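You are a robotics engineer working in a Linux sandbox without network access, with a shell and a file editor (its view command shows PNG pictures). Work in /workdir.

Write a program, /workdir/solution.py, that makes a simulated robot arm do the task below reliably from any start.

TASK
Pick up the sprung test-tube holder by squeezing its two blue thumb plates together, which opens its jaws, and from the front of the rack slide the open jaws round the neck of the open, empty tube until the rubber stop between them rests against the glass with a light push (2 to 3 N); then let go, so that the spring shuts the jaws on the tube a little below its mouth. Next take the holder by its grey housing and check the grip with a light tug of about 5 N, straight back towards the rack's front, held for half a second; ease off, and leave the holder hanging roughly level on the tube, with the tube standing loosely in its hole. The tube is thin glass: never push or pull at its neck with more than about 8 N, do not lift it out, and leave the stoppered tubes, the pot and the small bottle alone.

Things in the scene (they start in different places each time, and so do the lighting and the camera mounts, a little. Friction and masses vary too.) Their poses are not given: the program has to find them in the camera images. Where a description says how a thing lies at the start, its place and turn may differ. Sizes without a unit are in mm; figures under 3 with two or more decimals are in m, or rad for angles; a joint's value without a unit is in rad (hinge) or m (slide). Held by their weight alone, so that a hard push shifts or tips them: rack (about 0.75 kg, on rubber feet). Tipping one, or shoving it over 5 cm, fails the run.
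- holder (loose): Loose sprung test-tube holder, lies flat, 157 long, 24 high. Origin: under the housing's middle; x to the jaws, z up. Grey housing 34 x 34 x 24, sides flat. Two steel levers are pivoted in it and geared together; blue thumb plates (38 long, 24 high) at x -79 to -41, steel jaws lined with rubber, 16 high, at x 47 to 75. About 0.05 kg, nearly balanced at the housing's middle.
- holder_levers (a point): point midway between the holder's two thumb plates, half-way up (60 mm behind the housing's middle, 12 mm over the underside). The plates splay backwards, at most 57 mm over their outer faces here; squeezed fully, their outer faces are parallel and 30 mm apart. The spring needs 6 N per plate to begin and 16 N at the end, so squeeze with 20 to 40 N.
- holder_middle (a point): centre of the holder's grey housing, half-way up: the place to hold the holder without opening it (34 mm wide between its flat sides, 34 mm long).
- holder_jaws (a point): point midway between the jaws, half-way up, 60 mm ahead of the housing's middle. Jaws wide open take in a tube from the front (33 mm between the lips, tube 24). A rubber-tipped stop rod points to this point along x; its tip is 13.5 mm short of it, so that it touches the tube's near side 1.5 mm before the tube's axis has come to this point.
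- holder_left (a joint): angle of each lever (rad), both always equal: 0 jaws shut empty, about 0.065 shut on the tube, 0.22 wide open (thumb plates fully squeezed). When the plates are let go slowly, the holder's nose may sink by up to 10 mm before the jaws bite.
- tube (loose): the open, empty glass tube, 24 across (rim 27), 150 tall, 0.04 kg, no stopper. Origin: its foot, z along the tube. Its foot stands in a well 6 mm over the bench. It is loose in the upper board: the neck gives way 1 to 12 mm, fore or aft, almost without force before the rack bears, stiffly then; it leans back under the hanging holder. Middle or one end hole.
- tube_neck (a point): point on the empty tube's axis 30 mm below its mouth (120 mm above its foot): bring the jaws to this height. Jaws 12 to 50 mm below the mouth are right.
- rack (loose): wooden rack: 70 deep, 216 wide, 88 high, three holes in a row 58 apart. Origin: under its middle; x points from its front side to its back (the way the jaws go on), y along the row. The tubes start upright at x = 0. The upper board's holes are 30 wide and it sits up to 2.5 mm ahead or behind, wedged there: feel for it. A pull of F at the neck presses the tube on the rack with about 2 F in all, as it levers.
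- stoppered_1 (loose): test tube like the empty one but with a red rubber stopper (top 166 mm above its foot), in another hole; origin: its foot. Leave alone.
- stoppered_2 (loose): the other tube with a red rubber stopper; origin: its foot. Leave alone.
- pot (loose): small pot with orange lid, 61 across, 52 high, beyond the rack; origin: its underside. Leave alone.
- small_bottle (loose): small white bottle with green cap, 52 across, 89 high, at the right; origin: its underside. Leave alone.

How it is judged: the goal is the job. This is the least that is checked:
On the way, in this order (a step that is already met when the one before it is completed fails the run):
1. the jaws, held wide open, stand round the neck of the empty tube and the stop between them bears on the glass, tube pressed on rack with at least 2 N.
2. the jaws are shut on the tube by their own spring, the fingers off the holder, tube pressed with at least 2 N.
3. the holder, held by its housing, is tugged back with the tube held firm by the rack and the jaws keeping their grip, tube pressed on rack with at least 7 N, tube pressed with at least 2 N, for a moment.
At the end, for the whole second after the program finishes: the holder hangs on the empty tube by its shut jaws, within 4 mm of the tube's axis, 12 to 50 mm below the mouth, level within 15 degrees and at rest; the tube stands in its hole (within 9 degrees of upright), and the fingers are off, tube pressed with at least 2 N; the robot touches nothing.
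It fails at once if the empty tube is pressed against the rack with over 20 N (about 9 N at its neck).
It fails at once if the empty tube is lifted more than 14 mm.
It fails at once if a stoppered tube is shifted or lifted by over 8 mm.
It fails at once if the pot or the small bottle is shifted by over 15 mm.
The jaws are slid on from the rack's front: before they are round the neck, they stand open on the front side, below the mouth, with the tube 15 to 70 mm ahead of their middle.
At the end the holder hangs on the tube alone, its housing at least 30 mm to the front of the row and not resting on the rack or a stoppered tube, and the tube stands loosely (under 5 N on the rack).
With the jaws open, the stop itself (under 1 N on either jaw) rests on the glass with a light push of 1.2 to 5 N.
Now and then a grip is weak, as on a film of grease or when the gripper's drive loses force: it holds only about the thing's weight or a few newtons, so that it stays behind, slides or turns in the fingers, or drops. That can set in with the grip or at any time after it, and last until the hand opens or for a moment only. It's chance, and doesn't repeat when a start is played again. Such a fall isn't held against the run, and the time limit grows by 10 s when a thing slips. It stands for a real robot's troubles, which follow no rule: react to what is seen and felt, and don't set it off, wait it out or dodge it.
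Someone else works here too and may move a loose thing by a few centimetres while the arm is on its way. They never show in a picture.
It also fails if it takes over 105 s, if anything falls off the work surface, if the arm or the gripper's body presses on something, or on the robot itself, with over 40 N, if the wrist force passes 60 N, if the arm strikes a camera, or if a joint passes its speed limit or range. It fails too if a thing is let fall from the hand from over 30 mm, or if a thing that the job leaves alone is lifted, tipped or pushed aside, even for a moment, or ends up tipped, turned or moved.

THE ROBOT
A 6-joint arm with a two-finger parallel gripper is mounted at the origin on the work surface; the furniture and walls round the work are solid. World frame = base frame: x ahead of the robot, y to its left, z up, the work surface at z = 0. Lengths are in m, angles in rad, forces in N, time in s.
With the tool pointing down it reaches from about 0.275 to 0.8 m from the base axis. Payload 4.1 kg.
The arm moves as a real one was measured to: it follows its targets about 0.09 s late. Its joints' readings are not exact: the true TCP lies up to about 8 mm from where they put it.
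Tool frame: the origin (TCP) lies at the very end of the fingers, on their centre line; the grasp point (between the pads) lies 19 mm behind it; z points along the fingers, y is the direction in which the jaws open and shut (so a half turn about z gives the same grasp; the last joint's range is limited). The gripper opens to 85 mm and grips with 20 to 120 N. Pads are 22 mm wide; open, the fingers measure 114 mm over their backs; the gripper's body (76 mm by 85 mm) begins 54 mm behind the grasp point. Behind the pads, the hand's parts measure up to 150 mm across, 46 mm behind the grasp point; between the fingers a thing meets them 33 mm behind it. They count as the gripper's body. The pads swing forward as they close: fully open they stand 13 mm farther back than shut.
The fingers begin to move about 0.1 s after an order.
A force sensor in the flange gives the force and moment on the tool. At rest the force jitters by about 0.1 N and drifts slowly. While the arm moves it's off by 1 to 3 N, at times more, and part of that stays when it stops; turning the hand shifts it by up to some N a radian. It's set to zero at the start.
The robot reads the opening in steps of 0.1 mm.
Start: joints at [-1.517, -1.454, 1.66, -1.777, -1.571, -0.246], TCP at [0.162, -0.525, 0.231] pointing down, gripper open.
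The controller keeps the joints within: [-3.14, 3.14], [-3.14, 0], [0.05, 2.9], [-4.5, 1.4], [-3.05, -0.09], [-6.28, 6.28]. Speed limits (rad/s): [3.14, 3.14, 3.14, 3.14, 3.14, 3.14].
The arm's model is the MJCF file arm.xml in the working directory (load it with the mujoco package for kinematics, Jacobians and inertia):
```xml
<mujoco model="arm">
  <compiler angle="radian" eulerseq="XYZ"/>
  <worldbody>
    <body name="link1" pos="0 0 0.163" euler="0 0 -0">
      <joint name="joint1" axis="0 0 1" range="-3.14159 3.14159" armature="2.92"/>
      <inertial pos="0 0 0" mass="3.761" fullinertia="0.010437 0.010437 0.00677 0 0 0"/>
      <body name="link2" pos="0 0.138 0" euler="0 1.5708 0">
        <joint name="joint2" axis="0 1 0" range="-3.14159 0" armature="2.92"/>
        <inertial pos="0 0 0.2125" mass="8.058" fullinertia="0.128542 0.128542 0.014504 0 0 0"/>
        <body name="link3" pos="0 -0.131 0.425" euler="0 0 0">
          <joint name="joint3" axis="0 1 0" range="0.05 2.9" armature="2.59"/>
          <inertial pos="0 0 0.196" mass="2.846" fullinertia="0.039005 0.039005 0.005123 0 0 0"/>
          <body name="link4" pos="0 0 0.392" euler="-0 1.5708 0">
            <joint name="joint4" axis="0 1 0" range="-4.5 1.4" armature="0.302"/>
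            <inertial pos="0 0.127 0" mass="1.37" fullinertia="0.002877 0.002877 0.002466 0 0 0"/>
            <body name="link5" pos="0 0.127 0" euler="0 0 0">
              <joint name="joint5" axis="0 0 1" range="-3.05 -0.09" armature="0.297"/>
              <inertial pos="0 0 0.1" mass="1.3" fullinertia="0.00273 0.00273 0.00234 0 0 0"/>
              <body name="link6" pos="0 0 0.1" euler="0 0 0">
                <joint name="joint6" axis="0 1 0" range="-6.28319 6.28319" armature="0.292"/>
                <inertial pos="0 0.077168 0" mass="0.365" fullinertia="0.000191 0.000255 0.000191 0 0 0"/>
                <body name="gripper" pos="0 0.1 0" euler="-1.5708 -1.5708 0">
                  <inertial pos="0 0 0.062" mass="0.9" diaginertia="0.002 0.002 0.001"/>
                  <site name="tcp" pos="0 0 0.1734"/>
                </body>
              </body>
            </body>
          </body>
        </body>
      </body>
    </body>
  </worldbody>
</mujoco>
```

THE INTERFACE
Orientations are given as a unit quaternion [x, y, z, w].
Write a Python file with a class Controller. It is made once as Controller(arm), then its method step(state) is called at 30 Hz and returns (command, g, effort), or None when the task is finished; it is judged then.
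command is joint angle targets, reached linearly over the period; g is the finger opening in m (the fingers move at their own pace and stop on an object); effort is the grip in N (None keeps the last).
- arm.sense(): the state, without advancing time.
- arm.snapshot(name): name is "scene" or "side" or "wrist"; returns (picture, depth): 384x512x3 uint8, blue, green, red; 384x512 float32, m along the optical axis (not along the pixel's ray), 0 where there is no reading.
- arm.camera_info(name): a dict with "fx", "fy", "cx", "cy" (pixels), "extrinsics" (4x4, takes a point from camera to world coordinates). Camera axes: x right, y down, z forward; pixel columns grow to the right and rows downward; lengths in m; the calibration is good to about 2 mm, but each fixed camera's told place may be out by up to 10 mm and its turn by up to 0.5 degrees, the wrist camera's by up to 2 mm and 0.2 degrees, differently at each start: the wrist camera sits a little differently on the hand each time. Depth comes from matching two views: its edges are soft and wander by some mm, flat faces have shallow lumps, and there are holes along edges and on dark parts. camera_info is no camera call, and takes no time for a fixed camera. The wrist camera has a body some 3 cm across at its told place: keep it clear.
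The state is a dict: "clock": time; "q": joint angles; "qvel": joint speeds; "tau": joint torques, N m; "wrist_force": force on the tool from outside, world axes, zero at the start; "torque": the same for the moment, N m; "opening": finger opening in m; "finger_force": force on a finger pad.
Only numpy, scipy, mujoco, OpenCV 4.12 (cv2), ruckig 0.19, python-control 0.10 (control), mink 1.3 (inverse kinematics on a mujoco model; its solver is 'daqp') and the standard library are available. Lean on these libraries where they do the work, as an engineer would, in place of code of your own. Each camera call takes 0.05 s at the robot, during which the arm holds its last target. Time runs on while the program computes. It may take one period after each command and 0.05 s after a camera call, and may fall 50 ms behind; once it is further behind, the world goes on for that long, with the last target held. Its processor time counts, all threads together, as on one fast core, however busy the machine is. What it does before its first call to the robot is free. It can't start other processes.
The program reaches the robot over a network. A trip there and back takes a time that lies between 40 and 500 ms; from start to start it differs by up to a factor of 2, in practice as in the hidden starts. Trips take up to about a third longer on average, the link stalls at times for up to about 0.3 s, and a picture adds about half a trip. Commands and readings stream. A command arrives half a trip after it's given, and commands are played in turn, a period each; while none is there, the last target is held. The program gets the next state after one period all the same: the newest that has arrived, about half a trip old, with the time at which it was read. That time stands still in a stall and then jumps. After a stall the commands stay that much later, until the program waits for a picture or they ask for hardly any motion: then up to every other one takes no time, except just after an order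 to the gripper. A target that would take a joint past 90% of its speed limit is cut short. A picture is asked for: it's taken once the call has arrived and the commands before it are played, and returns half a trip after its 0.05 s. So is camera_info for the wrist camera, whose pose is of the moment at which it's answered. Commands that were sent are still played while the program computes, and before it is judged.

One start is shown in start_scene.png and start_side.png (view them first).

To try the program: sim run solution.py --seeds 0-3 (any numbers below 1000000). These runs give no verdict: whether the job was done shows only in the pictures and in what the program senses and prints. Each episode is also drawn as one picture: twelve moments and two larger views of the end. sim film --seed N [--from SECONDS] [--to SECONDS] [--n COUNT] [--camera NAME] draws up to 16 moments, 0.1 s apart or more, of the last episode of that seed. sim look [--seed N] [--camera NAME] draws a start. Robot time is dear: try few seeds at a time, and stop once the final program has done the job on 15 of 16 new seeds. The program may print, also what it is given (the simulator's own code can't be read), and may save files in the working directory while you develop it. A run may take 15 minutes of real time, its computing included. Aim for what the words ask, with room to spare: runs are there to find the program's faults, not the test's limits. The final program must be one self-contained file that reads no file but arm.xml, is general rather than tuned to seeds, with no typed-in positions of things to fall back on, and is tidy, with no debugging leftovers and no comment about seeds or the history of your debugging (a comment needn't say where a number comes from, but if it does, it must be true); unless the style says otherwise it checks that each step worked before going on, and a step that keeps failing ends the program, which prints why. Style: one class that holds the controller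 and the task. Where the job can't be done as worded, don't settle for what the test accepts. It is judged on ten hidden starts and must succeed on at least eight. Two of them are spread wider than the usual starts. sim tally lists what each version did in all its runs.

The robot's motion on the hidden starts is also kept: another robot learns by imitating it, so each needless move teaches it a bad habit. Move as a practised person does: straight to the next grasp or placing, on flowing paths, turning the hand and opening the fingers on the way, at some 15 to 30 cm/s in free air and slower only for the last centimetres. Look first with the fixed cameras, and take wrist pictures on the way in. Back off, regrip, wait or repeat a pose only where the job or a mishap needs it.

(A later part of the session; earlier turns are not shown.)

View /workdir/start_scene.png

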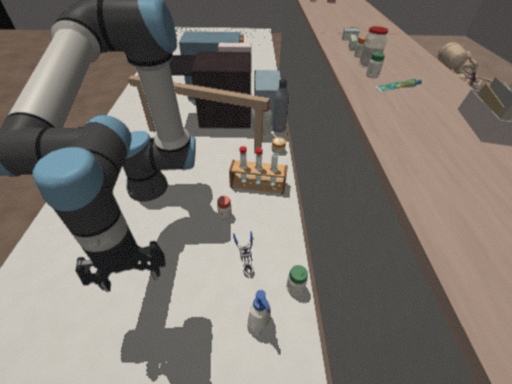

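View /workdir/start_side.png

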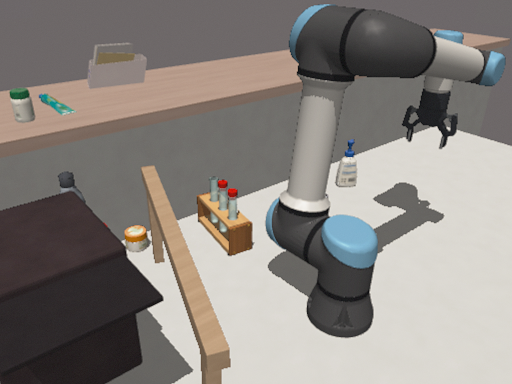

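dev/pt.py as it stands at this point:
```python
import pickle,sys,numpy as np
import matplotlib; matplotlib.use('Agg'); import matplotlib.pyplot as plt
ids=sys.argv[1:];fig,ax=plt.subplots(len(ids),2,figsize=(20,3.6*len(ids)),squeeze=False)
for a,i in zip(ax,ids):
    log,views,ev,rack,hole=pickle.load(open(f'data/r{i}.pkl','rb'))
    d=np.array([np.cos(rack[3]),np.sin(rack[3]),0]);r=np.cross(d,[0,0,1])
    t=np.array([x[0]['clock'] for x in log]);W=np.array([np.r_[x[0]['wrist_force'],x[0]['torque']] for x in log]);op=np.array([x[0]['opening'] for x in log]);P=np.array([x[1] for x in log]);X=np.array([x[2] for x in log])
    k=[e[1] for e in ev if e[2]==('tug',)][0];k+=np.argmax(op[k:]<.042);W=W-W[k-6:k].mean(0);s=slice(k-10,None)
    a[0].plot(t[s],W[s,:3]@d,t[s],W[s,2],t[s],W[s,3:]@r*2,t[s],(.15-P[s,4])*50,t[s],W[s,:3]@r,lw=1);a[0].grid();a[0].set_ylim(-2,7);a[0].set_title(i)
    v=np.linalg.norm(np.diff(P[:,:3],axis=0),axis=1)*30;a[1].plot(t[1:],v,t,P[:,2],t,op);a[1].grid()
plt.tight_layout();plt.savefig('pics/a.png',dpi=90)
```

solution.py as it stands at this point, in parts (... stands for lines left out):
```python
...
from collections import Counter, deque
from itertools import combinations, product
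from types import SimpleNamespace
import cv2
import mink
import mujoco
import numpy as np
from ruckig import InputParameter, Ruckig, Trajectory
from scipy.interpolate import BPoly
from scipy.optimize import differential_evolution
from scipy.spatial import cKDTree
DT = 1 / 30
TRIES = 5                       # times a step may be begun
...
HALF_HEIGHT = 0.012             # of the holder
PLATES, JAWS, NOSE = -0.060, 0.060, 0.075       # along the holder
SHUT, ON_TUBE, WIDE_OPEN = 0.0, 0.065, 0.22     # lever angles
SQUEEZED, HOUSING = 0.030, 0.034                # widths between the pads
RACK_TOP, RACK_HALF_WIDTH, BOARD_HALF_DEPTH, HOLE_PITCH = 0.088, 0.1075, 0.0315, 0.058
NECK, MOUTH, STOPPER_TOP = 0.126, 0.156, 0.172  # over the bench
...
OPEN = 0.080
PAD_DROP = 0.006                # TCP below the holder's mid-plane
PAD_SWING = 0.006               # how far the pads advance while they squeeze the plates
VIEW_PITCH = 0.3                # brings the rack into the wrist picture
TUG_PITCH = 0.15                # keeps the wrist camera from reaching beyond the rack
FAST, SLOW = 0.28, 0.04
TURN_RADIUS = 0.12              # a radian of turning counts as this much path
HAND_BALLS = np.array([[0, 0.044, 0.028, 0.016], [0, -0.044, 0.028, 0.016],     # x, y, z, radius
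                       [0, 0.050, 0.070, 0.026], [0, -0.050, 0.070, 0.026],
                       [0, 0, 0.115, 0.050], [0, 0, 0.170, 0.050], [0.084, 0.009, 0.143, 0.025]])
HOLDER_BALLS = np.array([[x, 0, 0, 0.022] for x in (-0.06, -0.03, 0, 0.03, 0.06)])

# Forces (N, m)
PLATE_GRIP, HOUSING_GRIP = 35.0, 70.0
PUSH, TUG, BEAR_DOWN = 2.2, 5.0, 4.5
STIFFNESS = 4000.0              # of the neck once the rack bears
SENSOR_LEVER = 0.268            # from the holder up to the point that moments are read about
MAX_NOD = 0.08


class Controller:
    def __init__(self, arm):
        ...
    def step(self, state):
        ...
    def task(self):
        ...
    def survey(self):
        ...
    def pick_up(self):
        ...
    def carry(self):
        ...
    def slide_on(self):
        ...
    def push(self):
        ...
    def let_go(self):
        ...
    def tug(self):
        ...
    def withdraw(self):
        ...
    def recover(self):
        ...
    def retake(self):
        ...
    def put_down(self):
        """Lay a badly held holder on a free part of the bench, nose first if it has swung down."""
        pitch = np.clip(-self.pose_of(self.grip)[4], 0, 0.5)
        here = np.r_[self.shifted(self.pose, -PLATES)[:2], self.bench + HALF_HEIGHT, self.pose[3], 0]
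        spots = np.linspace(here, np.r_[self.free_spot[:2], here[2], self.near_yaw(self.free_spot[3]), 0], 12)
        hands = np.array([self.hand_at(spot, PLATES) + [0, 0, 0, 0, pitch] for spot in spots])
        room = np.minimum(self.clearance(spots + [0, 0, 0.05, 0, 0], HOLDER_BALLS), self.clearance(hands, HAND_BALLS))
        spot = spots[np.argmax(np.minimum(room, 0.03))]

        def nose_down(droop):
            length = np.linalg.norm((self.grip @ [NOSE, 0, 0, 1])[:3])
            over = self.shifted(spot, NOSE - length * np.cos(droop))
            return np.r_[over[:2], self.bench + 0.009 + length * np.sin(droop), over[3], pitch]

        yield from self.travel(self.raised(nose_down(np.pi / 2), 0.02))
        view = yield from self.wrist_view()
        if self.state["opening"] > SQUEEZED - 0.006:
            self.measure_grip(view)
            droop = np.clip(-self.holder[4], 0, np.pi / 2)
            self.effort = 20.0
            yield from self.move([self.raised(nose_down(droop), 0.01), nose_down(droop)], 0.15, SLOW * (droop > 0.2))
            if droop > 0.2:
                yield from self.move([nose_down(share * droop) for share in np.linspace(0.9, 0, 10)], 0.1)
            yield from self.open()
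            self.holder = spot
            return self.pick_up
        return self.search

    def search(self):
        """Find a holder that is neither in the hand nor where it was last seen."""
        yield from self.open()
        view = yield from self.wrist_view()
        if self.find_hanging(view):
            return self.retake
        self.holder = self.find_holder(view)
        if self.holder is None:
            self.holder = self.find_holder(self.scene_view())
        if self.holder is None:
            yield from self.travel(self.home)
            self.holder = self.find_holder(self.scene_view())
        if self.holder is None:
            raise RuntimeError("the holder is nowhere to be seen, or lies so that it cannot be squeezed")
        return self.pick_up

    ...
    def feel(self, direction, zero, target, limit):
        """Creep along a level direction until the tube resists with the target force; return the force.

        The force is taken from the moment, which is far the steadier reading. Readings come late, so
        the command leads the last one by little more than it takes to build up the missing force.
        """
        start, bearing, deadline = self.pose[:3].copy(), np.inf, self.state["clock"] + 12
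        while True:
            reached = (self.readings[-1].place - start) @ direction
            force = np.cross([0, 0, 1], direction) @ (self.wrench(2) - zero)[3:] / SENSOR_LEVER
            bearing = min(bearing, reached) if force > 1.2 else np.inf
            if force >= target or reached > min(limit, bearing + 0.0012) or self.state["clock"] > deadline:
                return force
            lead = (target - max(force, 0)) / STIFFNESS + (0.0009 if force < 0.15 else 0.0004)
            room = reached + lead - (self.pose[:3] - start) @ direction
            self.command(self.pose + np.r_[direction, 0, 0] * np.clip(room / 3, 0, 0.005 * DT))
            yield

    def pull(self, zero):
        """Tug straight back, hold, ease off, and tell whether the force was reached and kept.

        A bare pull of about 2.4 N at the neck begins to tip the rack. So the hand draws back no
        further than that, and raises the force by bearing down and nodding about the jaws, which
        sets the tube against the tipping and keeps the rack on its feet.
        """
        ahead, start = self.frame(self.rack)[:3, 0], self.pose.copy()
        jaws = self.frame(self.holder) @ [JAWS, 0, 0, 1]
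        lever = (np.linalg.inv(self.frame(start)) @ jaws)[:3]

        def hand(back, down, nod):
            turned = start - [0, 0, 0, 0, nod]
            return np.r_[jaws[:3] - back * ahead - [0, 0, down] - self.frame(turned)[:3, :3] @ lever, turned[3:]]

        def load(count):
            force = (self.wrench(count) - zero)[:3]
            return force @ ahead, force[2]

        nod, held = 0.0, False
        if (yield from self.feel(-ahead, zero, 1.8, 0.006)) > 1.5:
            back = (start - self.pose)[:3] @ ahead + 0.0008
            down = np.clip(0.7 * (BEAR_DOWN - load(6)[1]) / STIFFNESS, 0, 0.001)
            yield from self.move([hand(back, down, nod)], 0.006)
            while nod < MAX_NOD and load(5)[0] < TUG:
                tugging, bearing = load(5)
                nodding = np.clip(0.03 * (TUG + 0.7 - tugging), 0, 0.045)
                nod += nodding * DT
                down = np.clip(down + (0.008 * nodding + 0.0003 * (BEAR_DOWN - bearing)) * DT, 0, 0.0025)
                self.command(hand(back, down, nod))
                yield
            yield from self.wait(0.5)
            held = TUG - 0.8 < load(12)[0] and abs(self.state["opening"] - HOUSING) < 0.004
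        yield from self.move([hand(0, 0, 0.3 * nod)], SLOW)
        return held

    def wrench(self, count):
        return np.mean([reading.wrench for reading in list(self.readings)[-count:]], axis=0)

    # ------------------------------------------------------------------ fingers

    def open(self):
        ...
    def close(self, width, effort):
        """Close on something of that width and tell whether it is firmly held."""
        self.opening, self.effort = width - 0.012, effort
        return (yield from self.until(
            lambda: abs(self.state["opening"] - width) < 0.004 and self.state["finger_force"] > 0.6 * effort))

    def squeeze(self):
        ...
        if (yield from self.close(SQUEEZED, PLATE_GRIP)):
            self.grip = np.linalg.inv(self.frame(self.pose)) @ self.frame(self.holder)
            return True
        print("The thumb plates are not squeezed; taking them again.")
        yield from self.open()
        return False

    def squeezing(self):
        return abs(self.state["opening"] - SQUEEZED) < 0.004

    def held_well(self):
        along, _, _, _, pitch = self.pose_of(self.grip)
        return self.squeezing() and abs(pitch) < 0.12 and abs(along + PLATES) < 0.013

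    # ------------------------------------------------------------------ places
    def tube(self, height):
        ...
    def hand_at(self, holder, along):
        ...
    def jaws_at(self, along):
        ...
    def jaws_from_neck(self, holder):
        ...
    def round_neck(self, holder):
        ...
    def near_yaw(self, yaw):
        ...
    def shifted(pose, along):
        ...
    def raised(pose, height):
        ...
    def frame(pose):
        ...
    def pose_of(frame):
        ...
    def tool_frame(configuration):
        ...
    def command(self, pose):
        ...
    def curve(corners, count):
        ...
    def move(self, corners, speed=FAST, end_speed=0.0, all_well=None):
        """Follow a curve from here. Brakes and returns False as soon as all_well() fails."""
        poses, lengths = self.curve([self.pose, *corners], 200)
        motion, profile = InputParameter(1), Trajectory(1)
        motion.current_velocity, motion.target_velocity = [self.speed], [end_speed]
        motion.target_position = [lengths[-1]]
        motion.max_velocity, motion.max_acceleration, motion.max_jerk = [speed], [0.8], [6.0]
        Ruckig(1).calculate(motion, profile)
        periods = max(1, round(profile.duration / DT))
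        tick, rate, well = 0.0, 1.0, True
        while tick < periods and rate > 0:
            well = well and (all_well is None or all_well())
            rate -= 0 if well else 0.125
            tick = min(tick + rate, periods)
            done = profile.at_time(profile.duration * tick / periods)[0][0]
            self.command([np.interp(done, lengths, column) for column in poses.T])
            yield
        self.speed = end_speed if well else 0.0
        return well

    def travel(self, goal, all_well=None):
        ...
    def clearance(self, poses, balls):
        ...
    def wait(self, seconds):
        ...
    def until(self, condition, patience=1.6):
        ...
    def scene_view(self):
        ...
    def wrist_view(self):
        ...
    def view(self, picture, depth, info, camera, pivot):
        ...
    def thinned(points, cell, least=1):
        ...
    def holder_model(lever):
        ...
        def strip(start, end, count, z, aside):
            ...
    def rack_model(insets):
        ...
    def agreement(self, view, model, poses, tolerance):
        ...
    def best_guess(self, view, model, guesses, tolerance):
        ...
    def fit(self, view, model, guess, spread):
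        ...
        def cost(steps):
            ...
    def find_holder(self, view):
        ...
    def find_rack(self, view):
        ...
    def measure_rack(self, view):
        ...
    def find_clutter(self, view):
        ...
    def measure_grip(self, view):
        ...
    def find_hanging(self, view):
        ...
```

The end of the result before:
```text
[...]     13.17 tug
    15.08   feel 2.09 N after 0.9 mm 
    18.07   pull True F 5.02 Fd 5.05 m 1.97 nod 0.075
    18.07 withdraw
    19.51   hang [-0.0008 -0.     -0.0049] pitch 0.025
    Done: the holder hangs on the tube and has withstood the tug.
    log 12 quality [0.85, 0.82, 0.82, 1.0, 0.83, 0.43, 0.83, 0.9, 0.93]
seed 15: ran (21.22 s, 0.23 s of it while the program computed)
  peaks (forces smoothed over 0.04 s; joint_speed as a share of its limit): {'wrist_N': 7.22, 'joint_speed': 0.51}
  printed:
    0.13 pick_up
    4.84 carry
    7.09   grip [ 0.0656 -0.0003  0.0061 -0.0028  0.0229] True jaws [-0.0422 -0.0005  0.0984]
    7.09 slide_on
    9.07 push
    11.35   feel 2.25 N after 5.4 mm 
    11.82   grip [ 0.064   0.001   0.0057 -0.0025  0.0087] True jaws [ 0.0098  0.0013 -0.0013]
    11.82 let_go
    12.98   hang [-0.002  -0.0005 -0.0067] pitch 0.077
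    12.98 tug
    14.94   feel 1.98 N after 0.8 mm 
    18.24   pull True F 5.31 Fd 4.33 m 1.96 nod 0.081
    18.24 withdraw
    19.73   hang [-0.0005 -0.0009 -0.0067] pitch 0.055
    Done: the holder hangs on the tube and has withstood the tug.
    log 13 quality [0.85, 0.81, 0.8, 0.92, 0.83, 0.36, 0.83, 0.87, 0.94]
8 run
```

```bash
cd /workdir; sed -i 's/a\[1\].grid()/a[1].plot(t,[x[0]["finger_force"]\/300 for x in log],"m");a[1].grid()/' dev/pt.py; python dev/pt.py 15 14 11 9
```

View /workdir/pics/a.png

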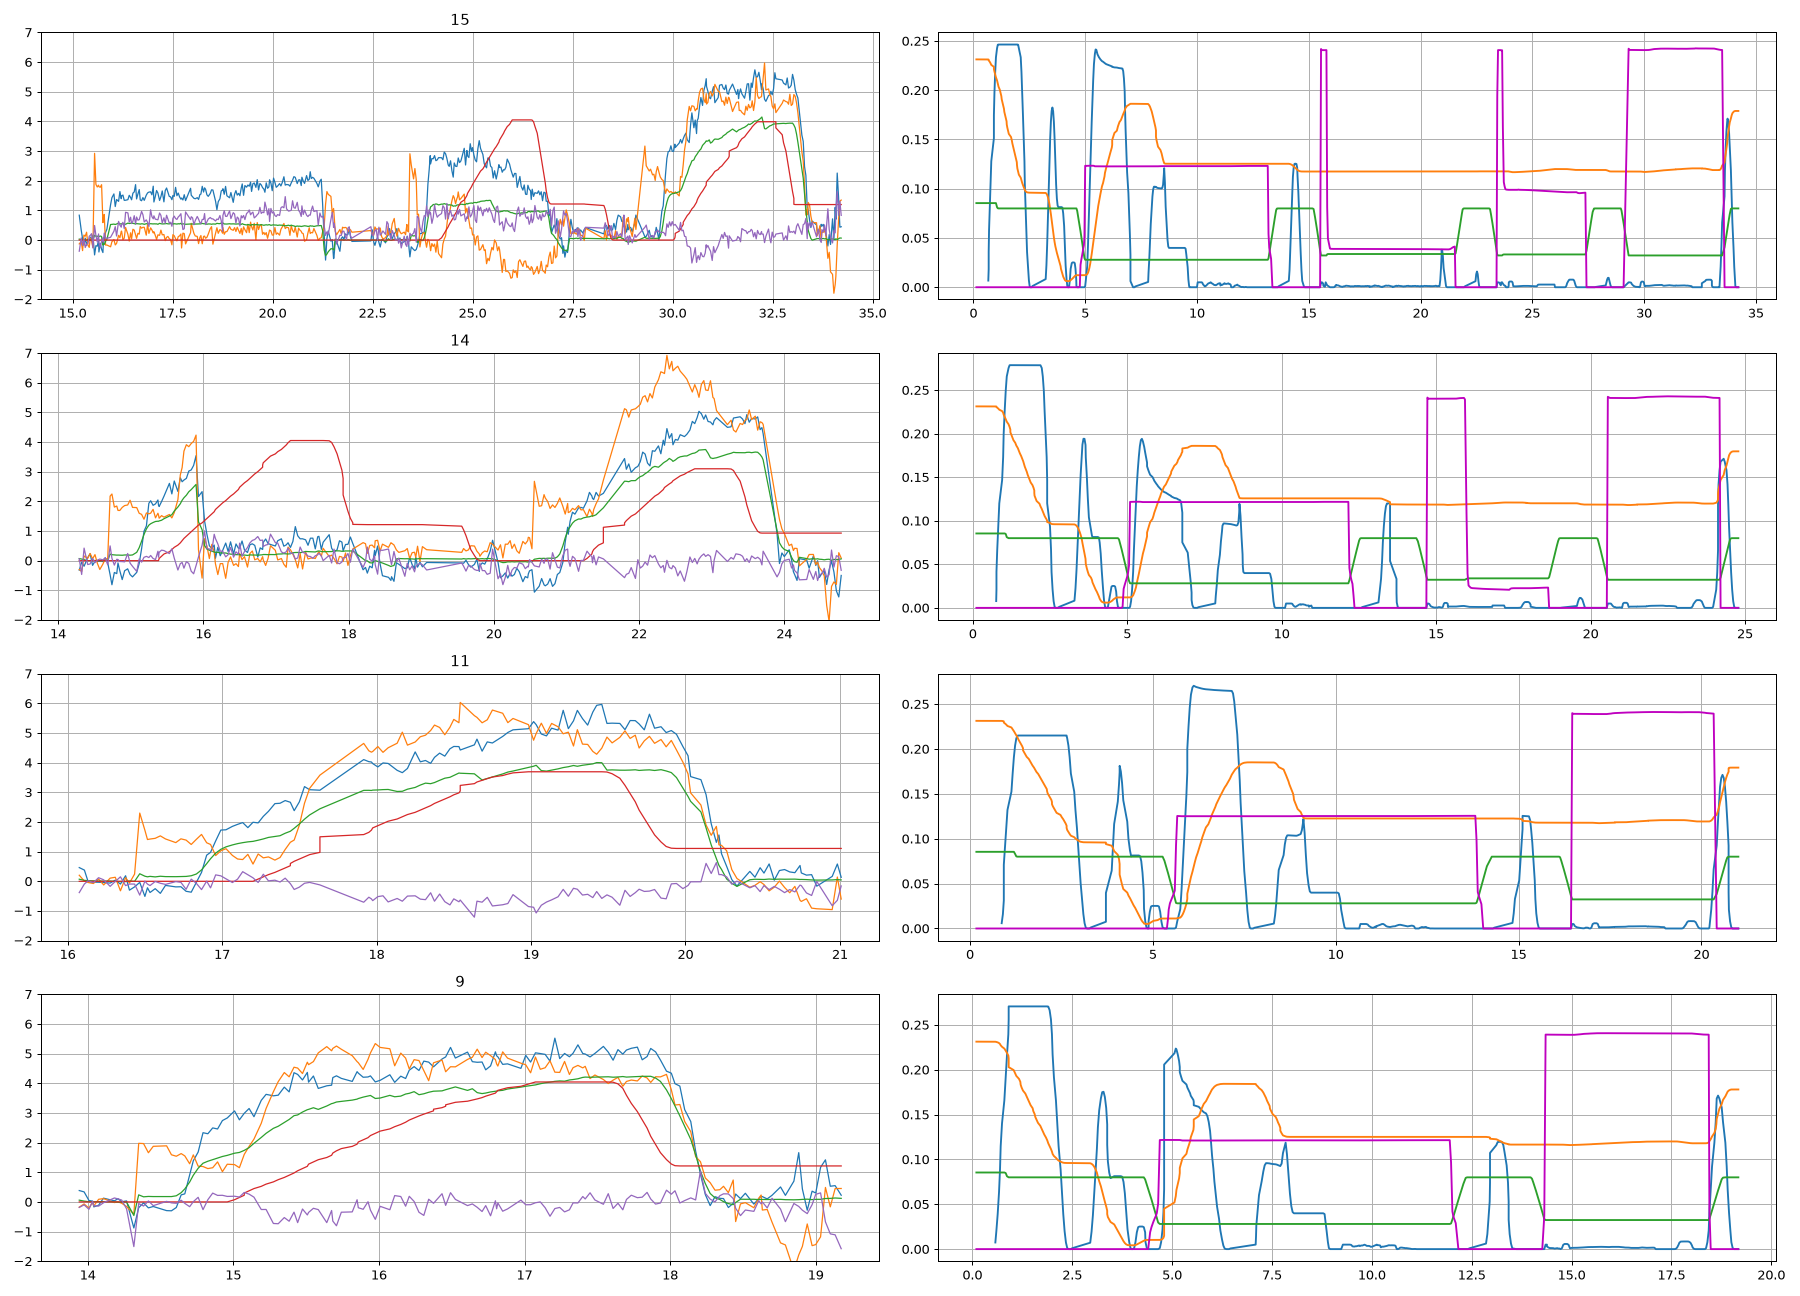

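```bash
cd /workdir; python - <<'E'
s=open('solution.py').read()
s=s.replace("PUSH, TUG, BEAR_DOWN = 2.2, 5.0, 4.5","PUSH, TUG, BEAR_DOWN = 2.2, 5.0, 4.2")
s=s.replace('''            if force >= target or reached > min(limit, bearing + 0.0012) or self.state["clock"] > deadline:
''','''            if (force >= target or reached > min(limit, bearing + 0.0012) or not self.firm()
                    or self.state["clock"] > deadline):
''')
a=s.index('        nod, held = 0.0, False');b=s.index('    def wrench(')
s=s[:a]+'''        nod, held = 0.0, False
        if (yield from self.feel(-ahead, zero, 1.8, 0.006)) > 1.5 and self.firm():
            back = (start - self.pose)[:3] @ ahead + 0.0008
            down = np.clip(0.7 * (BEAR_DOWN - load(6)[1]) / STIFFNESS, 0, 0.001)
            yield from self.move([hand(back, down, nod)], 0.006)
            while self.firm() and nod < MAX_NOD and load(5)[0] < TUG and np.hypot(*load(5)) < NECK_LIMIT:
                tugging, bearing = load(5)
                nodding = np.clip(0.03 * (TUG + 0.7 - tugging), 0, 0.045)
                sinking = 0.006 * nodding + 0.0003 * np.clip(BEAR_DOWN - bearing, -3, 1)
                nod, down = nod + nodding * DT, np.clip(down + sinking * DT, 0, 0.0025)
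                self.command(hand(back, down, nod))
                yield
            if not (yield from self.until(lambda: not self.firm(), 0.5)):
                held = load(12)[0] > TUG - 0.8
        yield from self.move([hand(0, 0, 0.3 * nod)], SLOW)
        return held

'''+s[b:]
s=s.replace("STIFFNESS = 4000.0 ","NECK_LIMIT = 7.3                # the tug is built up no further than to this load on the glass\nSTIFFNESS = 4000.0 ")
s=s.replace('''        return (yield from self.until(
            lambda: abs(self.state["opening"] - width) < 0.004 and self.state["finger_force"] > 0.6 * effort))
''','''        return (yield from self.until(lambda: abs(self.state["opening"] - width) < 0.004 and self.firm()))
''')
s=s.replace('''    def squeezing(self):
        return abs(self.state["opening"] - SQUEEZED) < 0.004
''','''    def firm(self):
        return self.state["finger_force"] > 0.65 * self.effort

    def squeezing(self):
        return abs(self.state["opening"] - SQUEEZED) < 0.004 and self.firm()
''')
a=s.index('        yield from self.travel(self.raised(nose_down(np.pi / 2)');b=s.index('    def search(')
s=s[:a]+'''        if np.linalg.norm(spot[:2] - here[:2]) > 0.01:
            yield from self.travel(self.raised(nose_down(np.pi / 2), 0.02))
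            view = yield from self.wrist_view()
            if self.state["opening"] < SQUEEZED - 0.006:
                return self.search
            self.measure_grip(view)
        droop = np.clip(-self.holder[4] - (pitch - self.pose[4]), 0, np.pi / 2)
        yield from self.move([self.raised(nose_down(droop), 0.01), nose_down(droop)], 0.15)
        yield from self.move([nose_down(share * droop) for share in np.linspace(0.9, 0, 10)], 0.1)
        yield from self.open()
        self.holder = spot
        return self.pick_up

'''+s[b:]
s=s.replace('''        motion, profile = InputParameter(1), Trajectory(1)''','''        motion, profile = InputParameter(1), Trajectory(1)''')
open('solution.py','w').write(s)
E
cat > dev/inj.py <<'E'

_B1=Controller
class Controller(_B1):
    """fault injection: (step name, periods into it, finger opening forced, for how many periods)"""
    def __init__(s,arm):
        F=eval(open('dev/faults.txt').read());i=0
        while True:
            try: _o.close(_o.open(f'data/claim{i}',_o.O_CREAT|_o.O_EXCL));break
            except FileExistsError: i+=1
        s._f=F[i%len(F)];print('FAULT',s._f);super().__init__(arm)
    def step(s,st):
        r=super().step(st);nm,k,g,n=s._f;e=[x[1] for x in s._ev if x[2]==(nm,)]
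        if r is not None and e and 0<=len(s._log)-e[0]-k<n and s.opening<.05: return r[0],g,r[2]
        return r
E
cat > dev/runi.sh <<'E'
cd /workdir; rm -f data/claim*; echo "$2" > dev/faults.txt; cat solution.py dev/wrap.py dev/inj.py > dev/ti.py; sim run dev/ti.py --seeds $1
E
bash dev/runi.sh 16-19 "[('carry',30,.075,20),('slide_on',20,.058,7),('push',20,.056,25),('slide_on',35,.07,20)]"
```

```text
seed 16: ran (29.67 s, 0.25 s of it while the program computed)
  peaks (forces smoothed over 0.04 s; joint_speed as a share of its limit): {'wrist_N': 9.74, 'joint_speed': 0.61}; upsets: ['holder was moved 20 mm at 2.1 s']
  printed:
    FAULT ('push', 20, 0.056, 25)
    0.17 pick_up
    5.17 carry
    7.88   grip [0.065  0.0003 0.0062 0.0013 0.0128] True jaws [-0.0426  0.0004  0.0981]
    7.88 slide_on
    9.88 push
    10.91   feel -0.00 N after 1.8 mm 
    11.51 recover
    The holder has slipped.
    12.16   grip [ 0.0424 -0.0046 -0.0518  0.0008 -1.1946] False jaws [-0.0542 -0.0049 -0.1141]
    12.16   hang [-0.0024 -0.0002 -0.0088] pitch 0.089
    12.16 search
    13.30   hang [-0.0028 -0.0015 -0.0081] pitch 0.092
    13.30 retake
    15.36   grip [ 0.0625  0.0003  0.0053  0.003  -0.0227] True jaws [-0.0002 -0.0007 -0.0098]
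    16.93 push
    19.30   feel 2.32 N after 4.1 mm 
    19.86   grip [ 0.0618 -0.0007  0.0055  0.0015 -0.0157] True jaws [ 0.0094 -0.0011  0.0006]
    19.86 let_go
    21.18   hang [-0.003  -0.0017 -0.0071] pitch 0.083
    21.18 tug
    23.18   feel 1.84 N after 0.9 mm 
    26.67   pull True F 5.17 Fd 4.04 m 1.85 nod 0.080
    26.67 withdraw
    28.19   hang [-0.002  -0.0025 -0.007 ] pitch 0.066
    Done: the holder hangs on the tube and has withstood the tug.
    log 18 quality [0.91, 0.76, 0.76, 0.91, 0.83, 0.49, 0.01, 0.8, 0.87, 0.83, 0.83, 0.89, 0.93]
seed 17: ran (26.13 s, 0.33 s of it while the program computed)
  peaks (forces smoothed over 0.04 s; joint_speed as a share of its limit): {'wrist_N': 7.74, 'joint_speed': 0.6}
  printed:
    FAULT ('carry', 30, 0.075, 20)
    0.12 pick_up
    4.94 carry
    6.60 recover
    The holder has slipped.
    7.14   grip [ 0.0761 -0.003   0.0112  0.0012  0.0387] False jaws [-0.0451 -0.0006  0.1023]
    7.14 search
    8.34 pick_up
    11.47 carry
    13.07   grip [ 0.0642 -0.      0.0051 -0.0012 -0.0056] True jaws [-0.0427 -0.0001  0.0947]
    13.07 slide_on
    15.04 push
    17.19   feel 2.25 N after 6.1 mm 
    17.61   grip [0.0636 0.0002 0.005  0.0016 0.0035] True jaws [0.0114 0.0004 0.001 ]
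    17.61 let_go
    18.63   hang [ 0.0001 -0.0008 -0.01  ] pitch 0.055
    18.63 tug
    20.45   feel 2.01 N after 0.8 mm 
    23.30   pull True F 5.32 Fd 4.08 m 1.87 nod 0.063
    23.30 withdraw
    24.68   hang [ 0.001  -0.0026 -0.0101] pitch 0.040
    Done: the holder hangs on the tube and has withstood the tug.
    log 16 quality [0.89, 0.82, 1.0, 0.0, 0.0, 0.98, 0.0, 0.99, 0.96, 0.82, 0.44, 0.83, 0.89, 0.93]
seed 18: ran (31.97 s, 0.38 s of it while the program computed)
  peaks (forces smoothed over 0.04 s; joint_speed as a share of its limit): {'wrist_N': 11.02, 'joint_speed': 0.52}; upsets: ['holder was moved 35 mm at 2.4 s']
  printed:
    FAULT ('slide_on', 35, 0.07, 20)
    0.17 pick_up
    5.65 carry
    8.04   grip [ 0.0629 -0.0004  0.005   0.0017 -0.0167] True jaws [-0.0438 -0.0003  0.0954]
    8.04 slide_on
    9.88 recover
    The holder has slipped.
    10.53   grip [ 0.002  -0.0007 -0.0645 -0.0012 -1.4951] False jaws [-0.1122 -0.0002 -0.1308]
    10.53 search
    12.01 pick_up
    15.19 carry
    17.55   grip [ 0.0662 -0.0005  0.005  -0.0025 -0.0014] True jaws [-0.0409 -0.0006  0.097 ]
    17.55 slide_on
    19.52 push
    22.41   feel 2.21 N after 6.4 mm 
    22.91   grip [ 0.0649 -0.0005  0.0049 -0.0005 -0.0055] True jaws [ 0.011   0.0001 -0.0014]
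    22.91 let_go
    24.24   hang [-0.0008 -0.0033 -0.0124] pitch 0.045
    24.24 tug
    26.20   feel 1.92 N after 0.7 mm 
    28.94   pull True F 5.22 Fd 3.94 m 1.95 nod 0.062
    28.94 withdraw
    30.47   hang [-0.0004  0.0004 -0.0126] pitch 0.027
    Done: the holder hangs on the tube and has withstood the tug.
    log 19 quality [0.86, 0.82, 0.81, 0.99, 0.82, 0.46, 0.12, 0.02, 0.97, 0.01, 0.98, 1.0, 0.83, 0.47, 0.83, 0.89, 0.92]
seed 19: ran (23.24 s, 0.24 s of it while the program computed)
  peaks (forces smoothed over 0.04 s; joint_speed as a share of its limit): {'wrist_N': 6.25, 'joint_speed': 0.48}
  printed:
    FAULT ('slide_on', 20, 0.058, 7)
    0.18 pick_up
    5.05 carry
    7.41   grip [ 0.0639  0.0013  0.0049  0.0015 -0.0152] True jaws [-0.0429  0.0014  0.0951]
    7.41 slide_on
    8.70 recover
    The holder has slipped.
    9.11   grip [ 0.0634  0.0006  0.0025  0.0005 -0.0439] True jaws [-0.0238 -0.0008 -0.0042]
    9.78 carry
    11.02   grip [ 0.0632  0.0007  0.0025  0.001  -0.0455] True jaws [-0.0423  0.0007  0.0902]
    11.02 slide_on
    12.94 push
    14.92   feel 2.24 N after 4.6 mm 
    15.30   grip [ 0.0634  0.0007  0.0025  0.0001 -0.0434] True jaws [ 0.0108 -0.      0.0001]
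    15.30 let_go
    16.57   hang [-0.0023 -0.0018 -0.0052] pitch 0.061
    16.57 tug
    18.26   feel 1.90 N after 0.8 mm 
    20.42   pull True F 5.08 Fd 4.30 m 1.81 nod 0.043
    20.42 withdraw
    21.79   hang [-0.0004 -0.002  -0.0053] pitch 0.048
    Done: the holder hangs on the tube and has withstood the tug.
    log 17 quality [0.87, 0.64, 0.64, 1.0, 0.83, 0.45, 0.83, 0.83, 0.44, 0.83, 0.89, 0.92]
seed 16 drawn, picture: /workdir/pics/film_29_16.png
seed 17 drawn, picture: /workdir/pics/film_29_17.png
seed 18 drawn, picture: /workdir/pics/film_29_18.png
seed 19 drawn, picture: /workdir/pics/film_29_19.png
4 run
```

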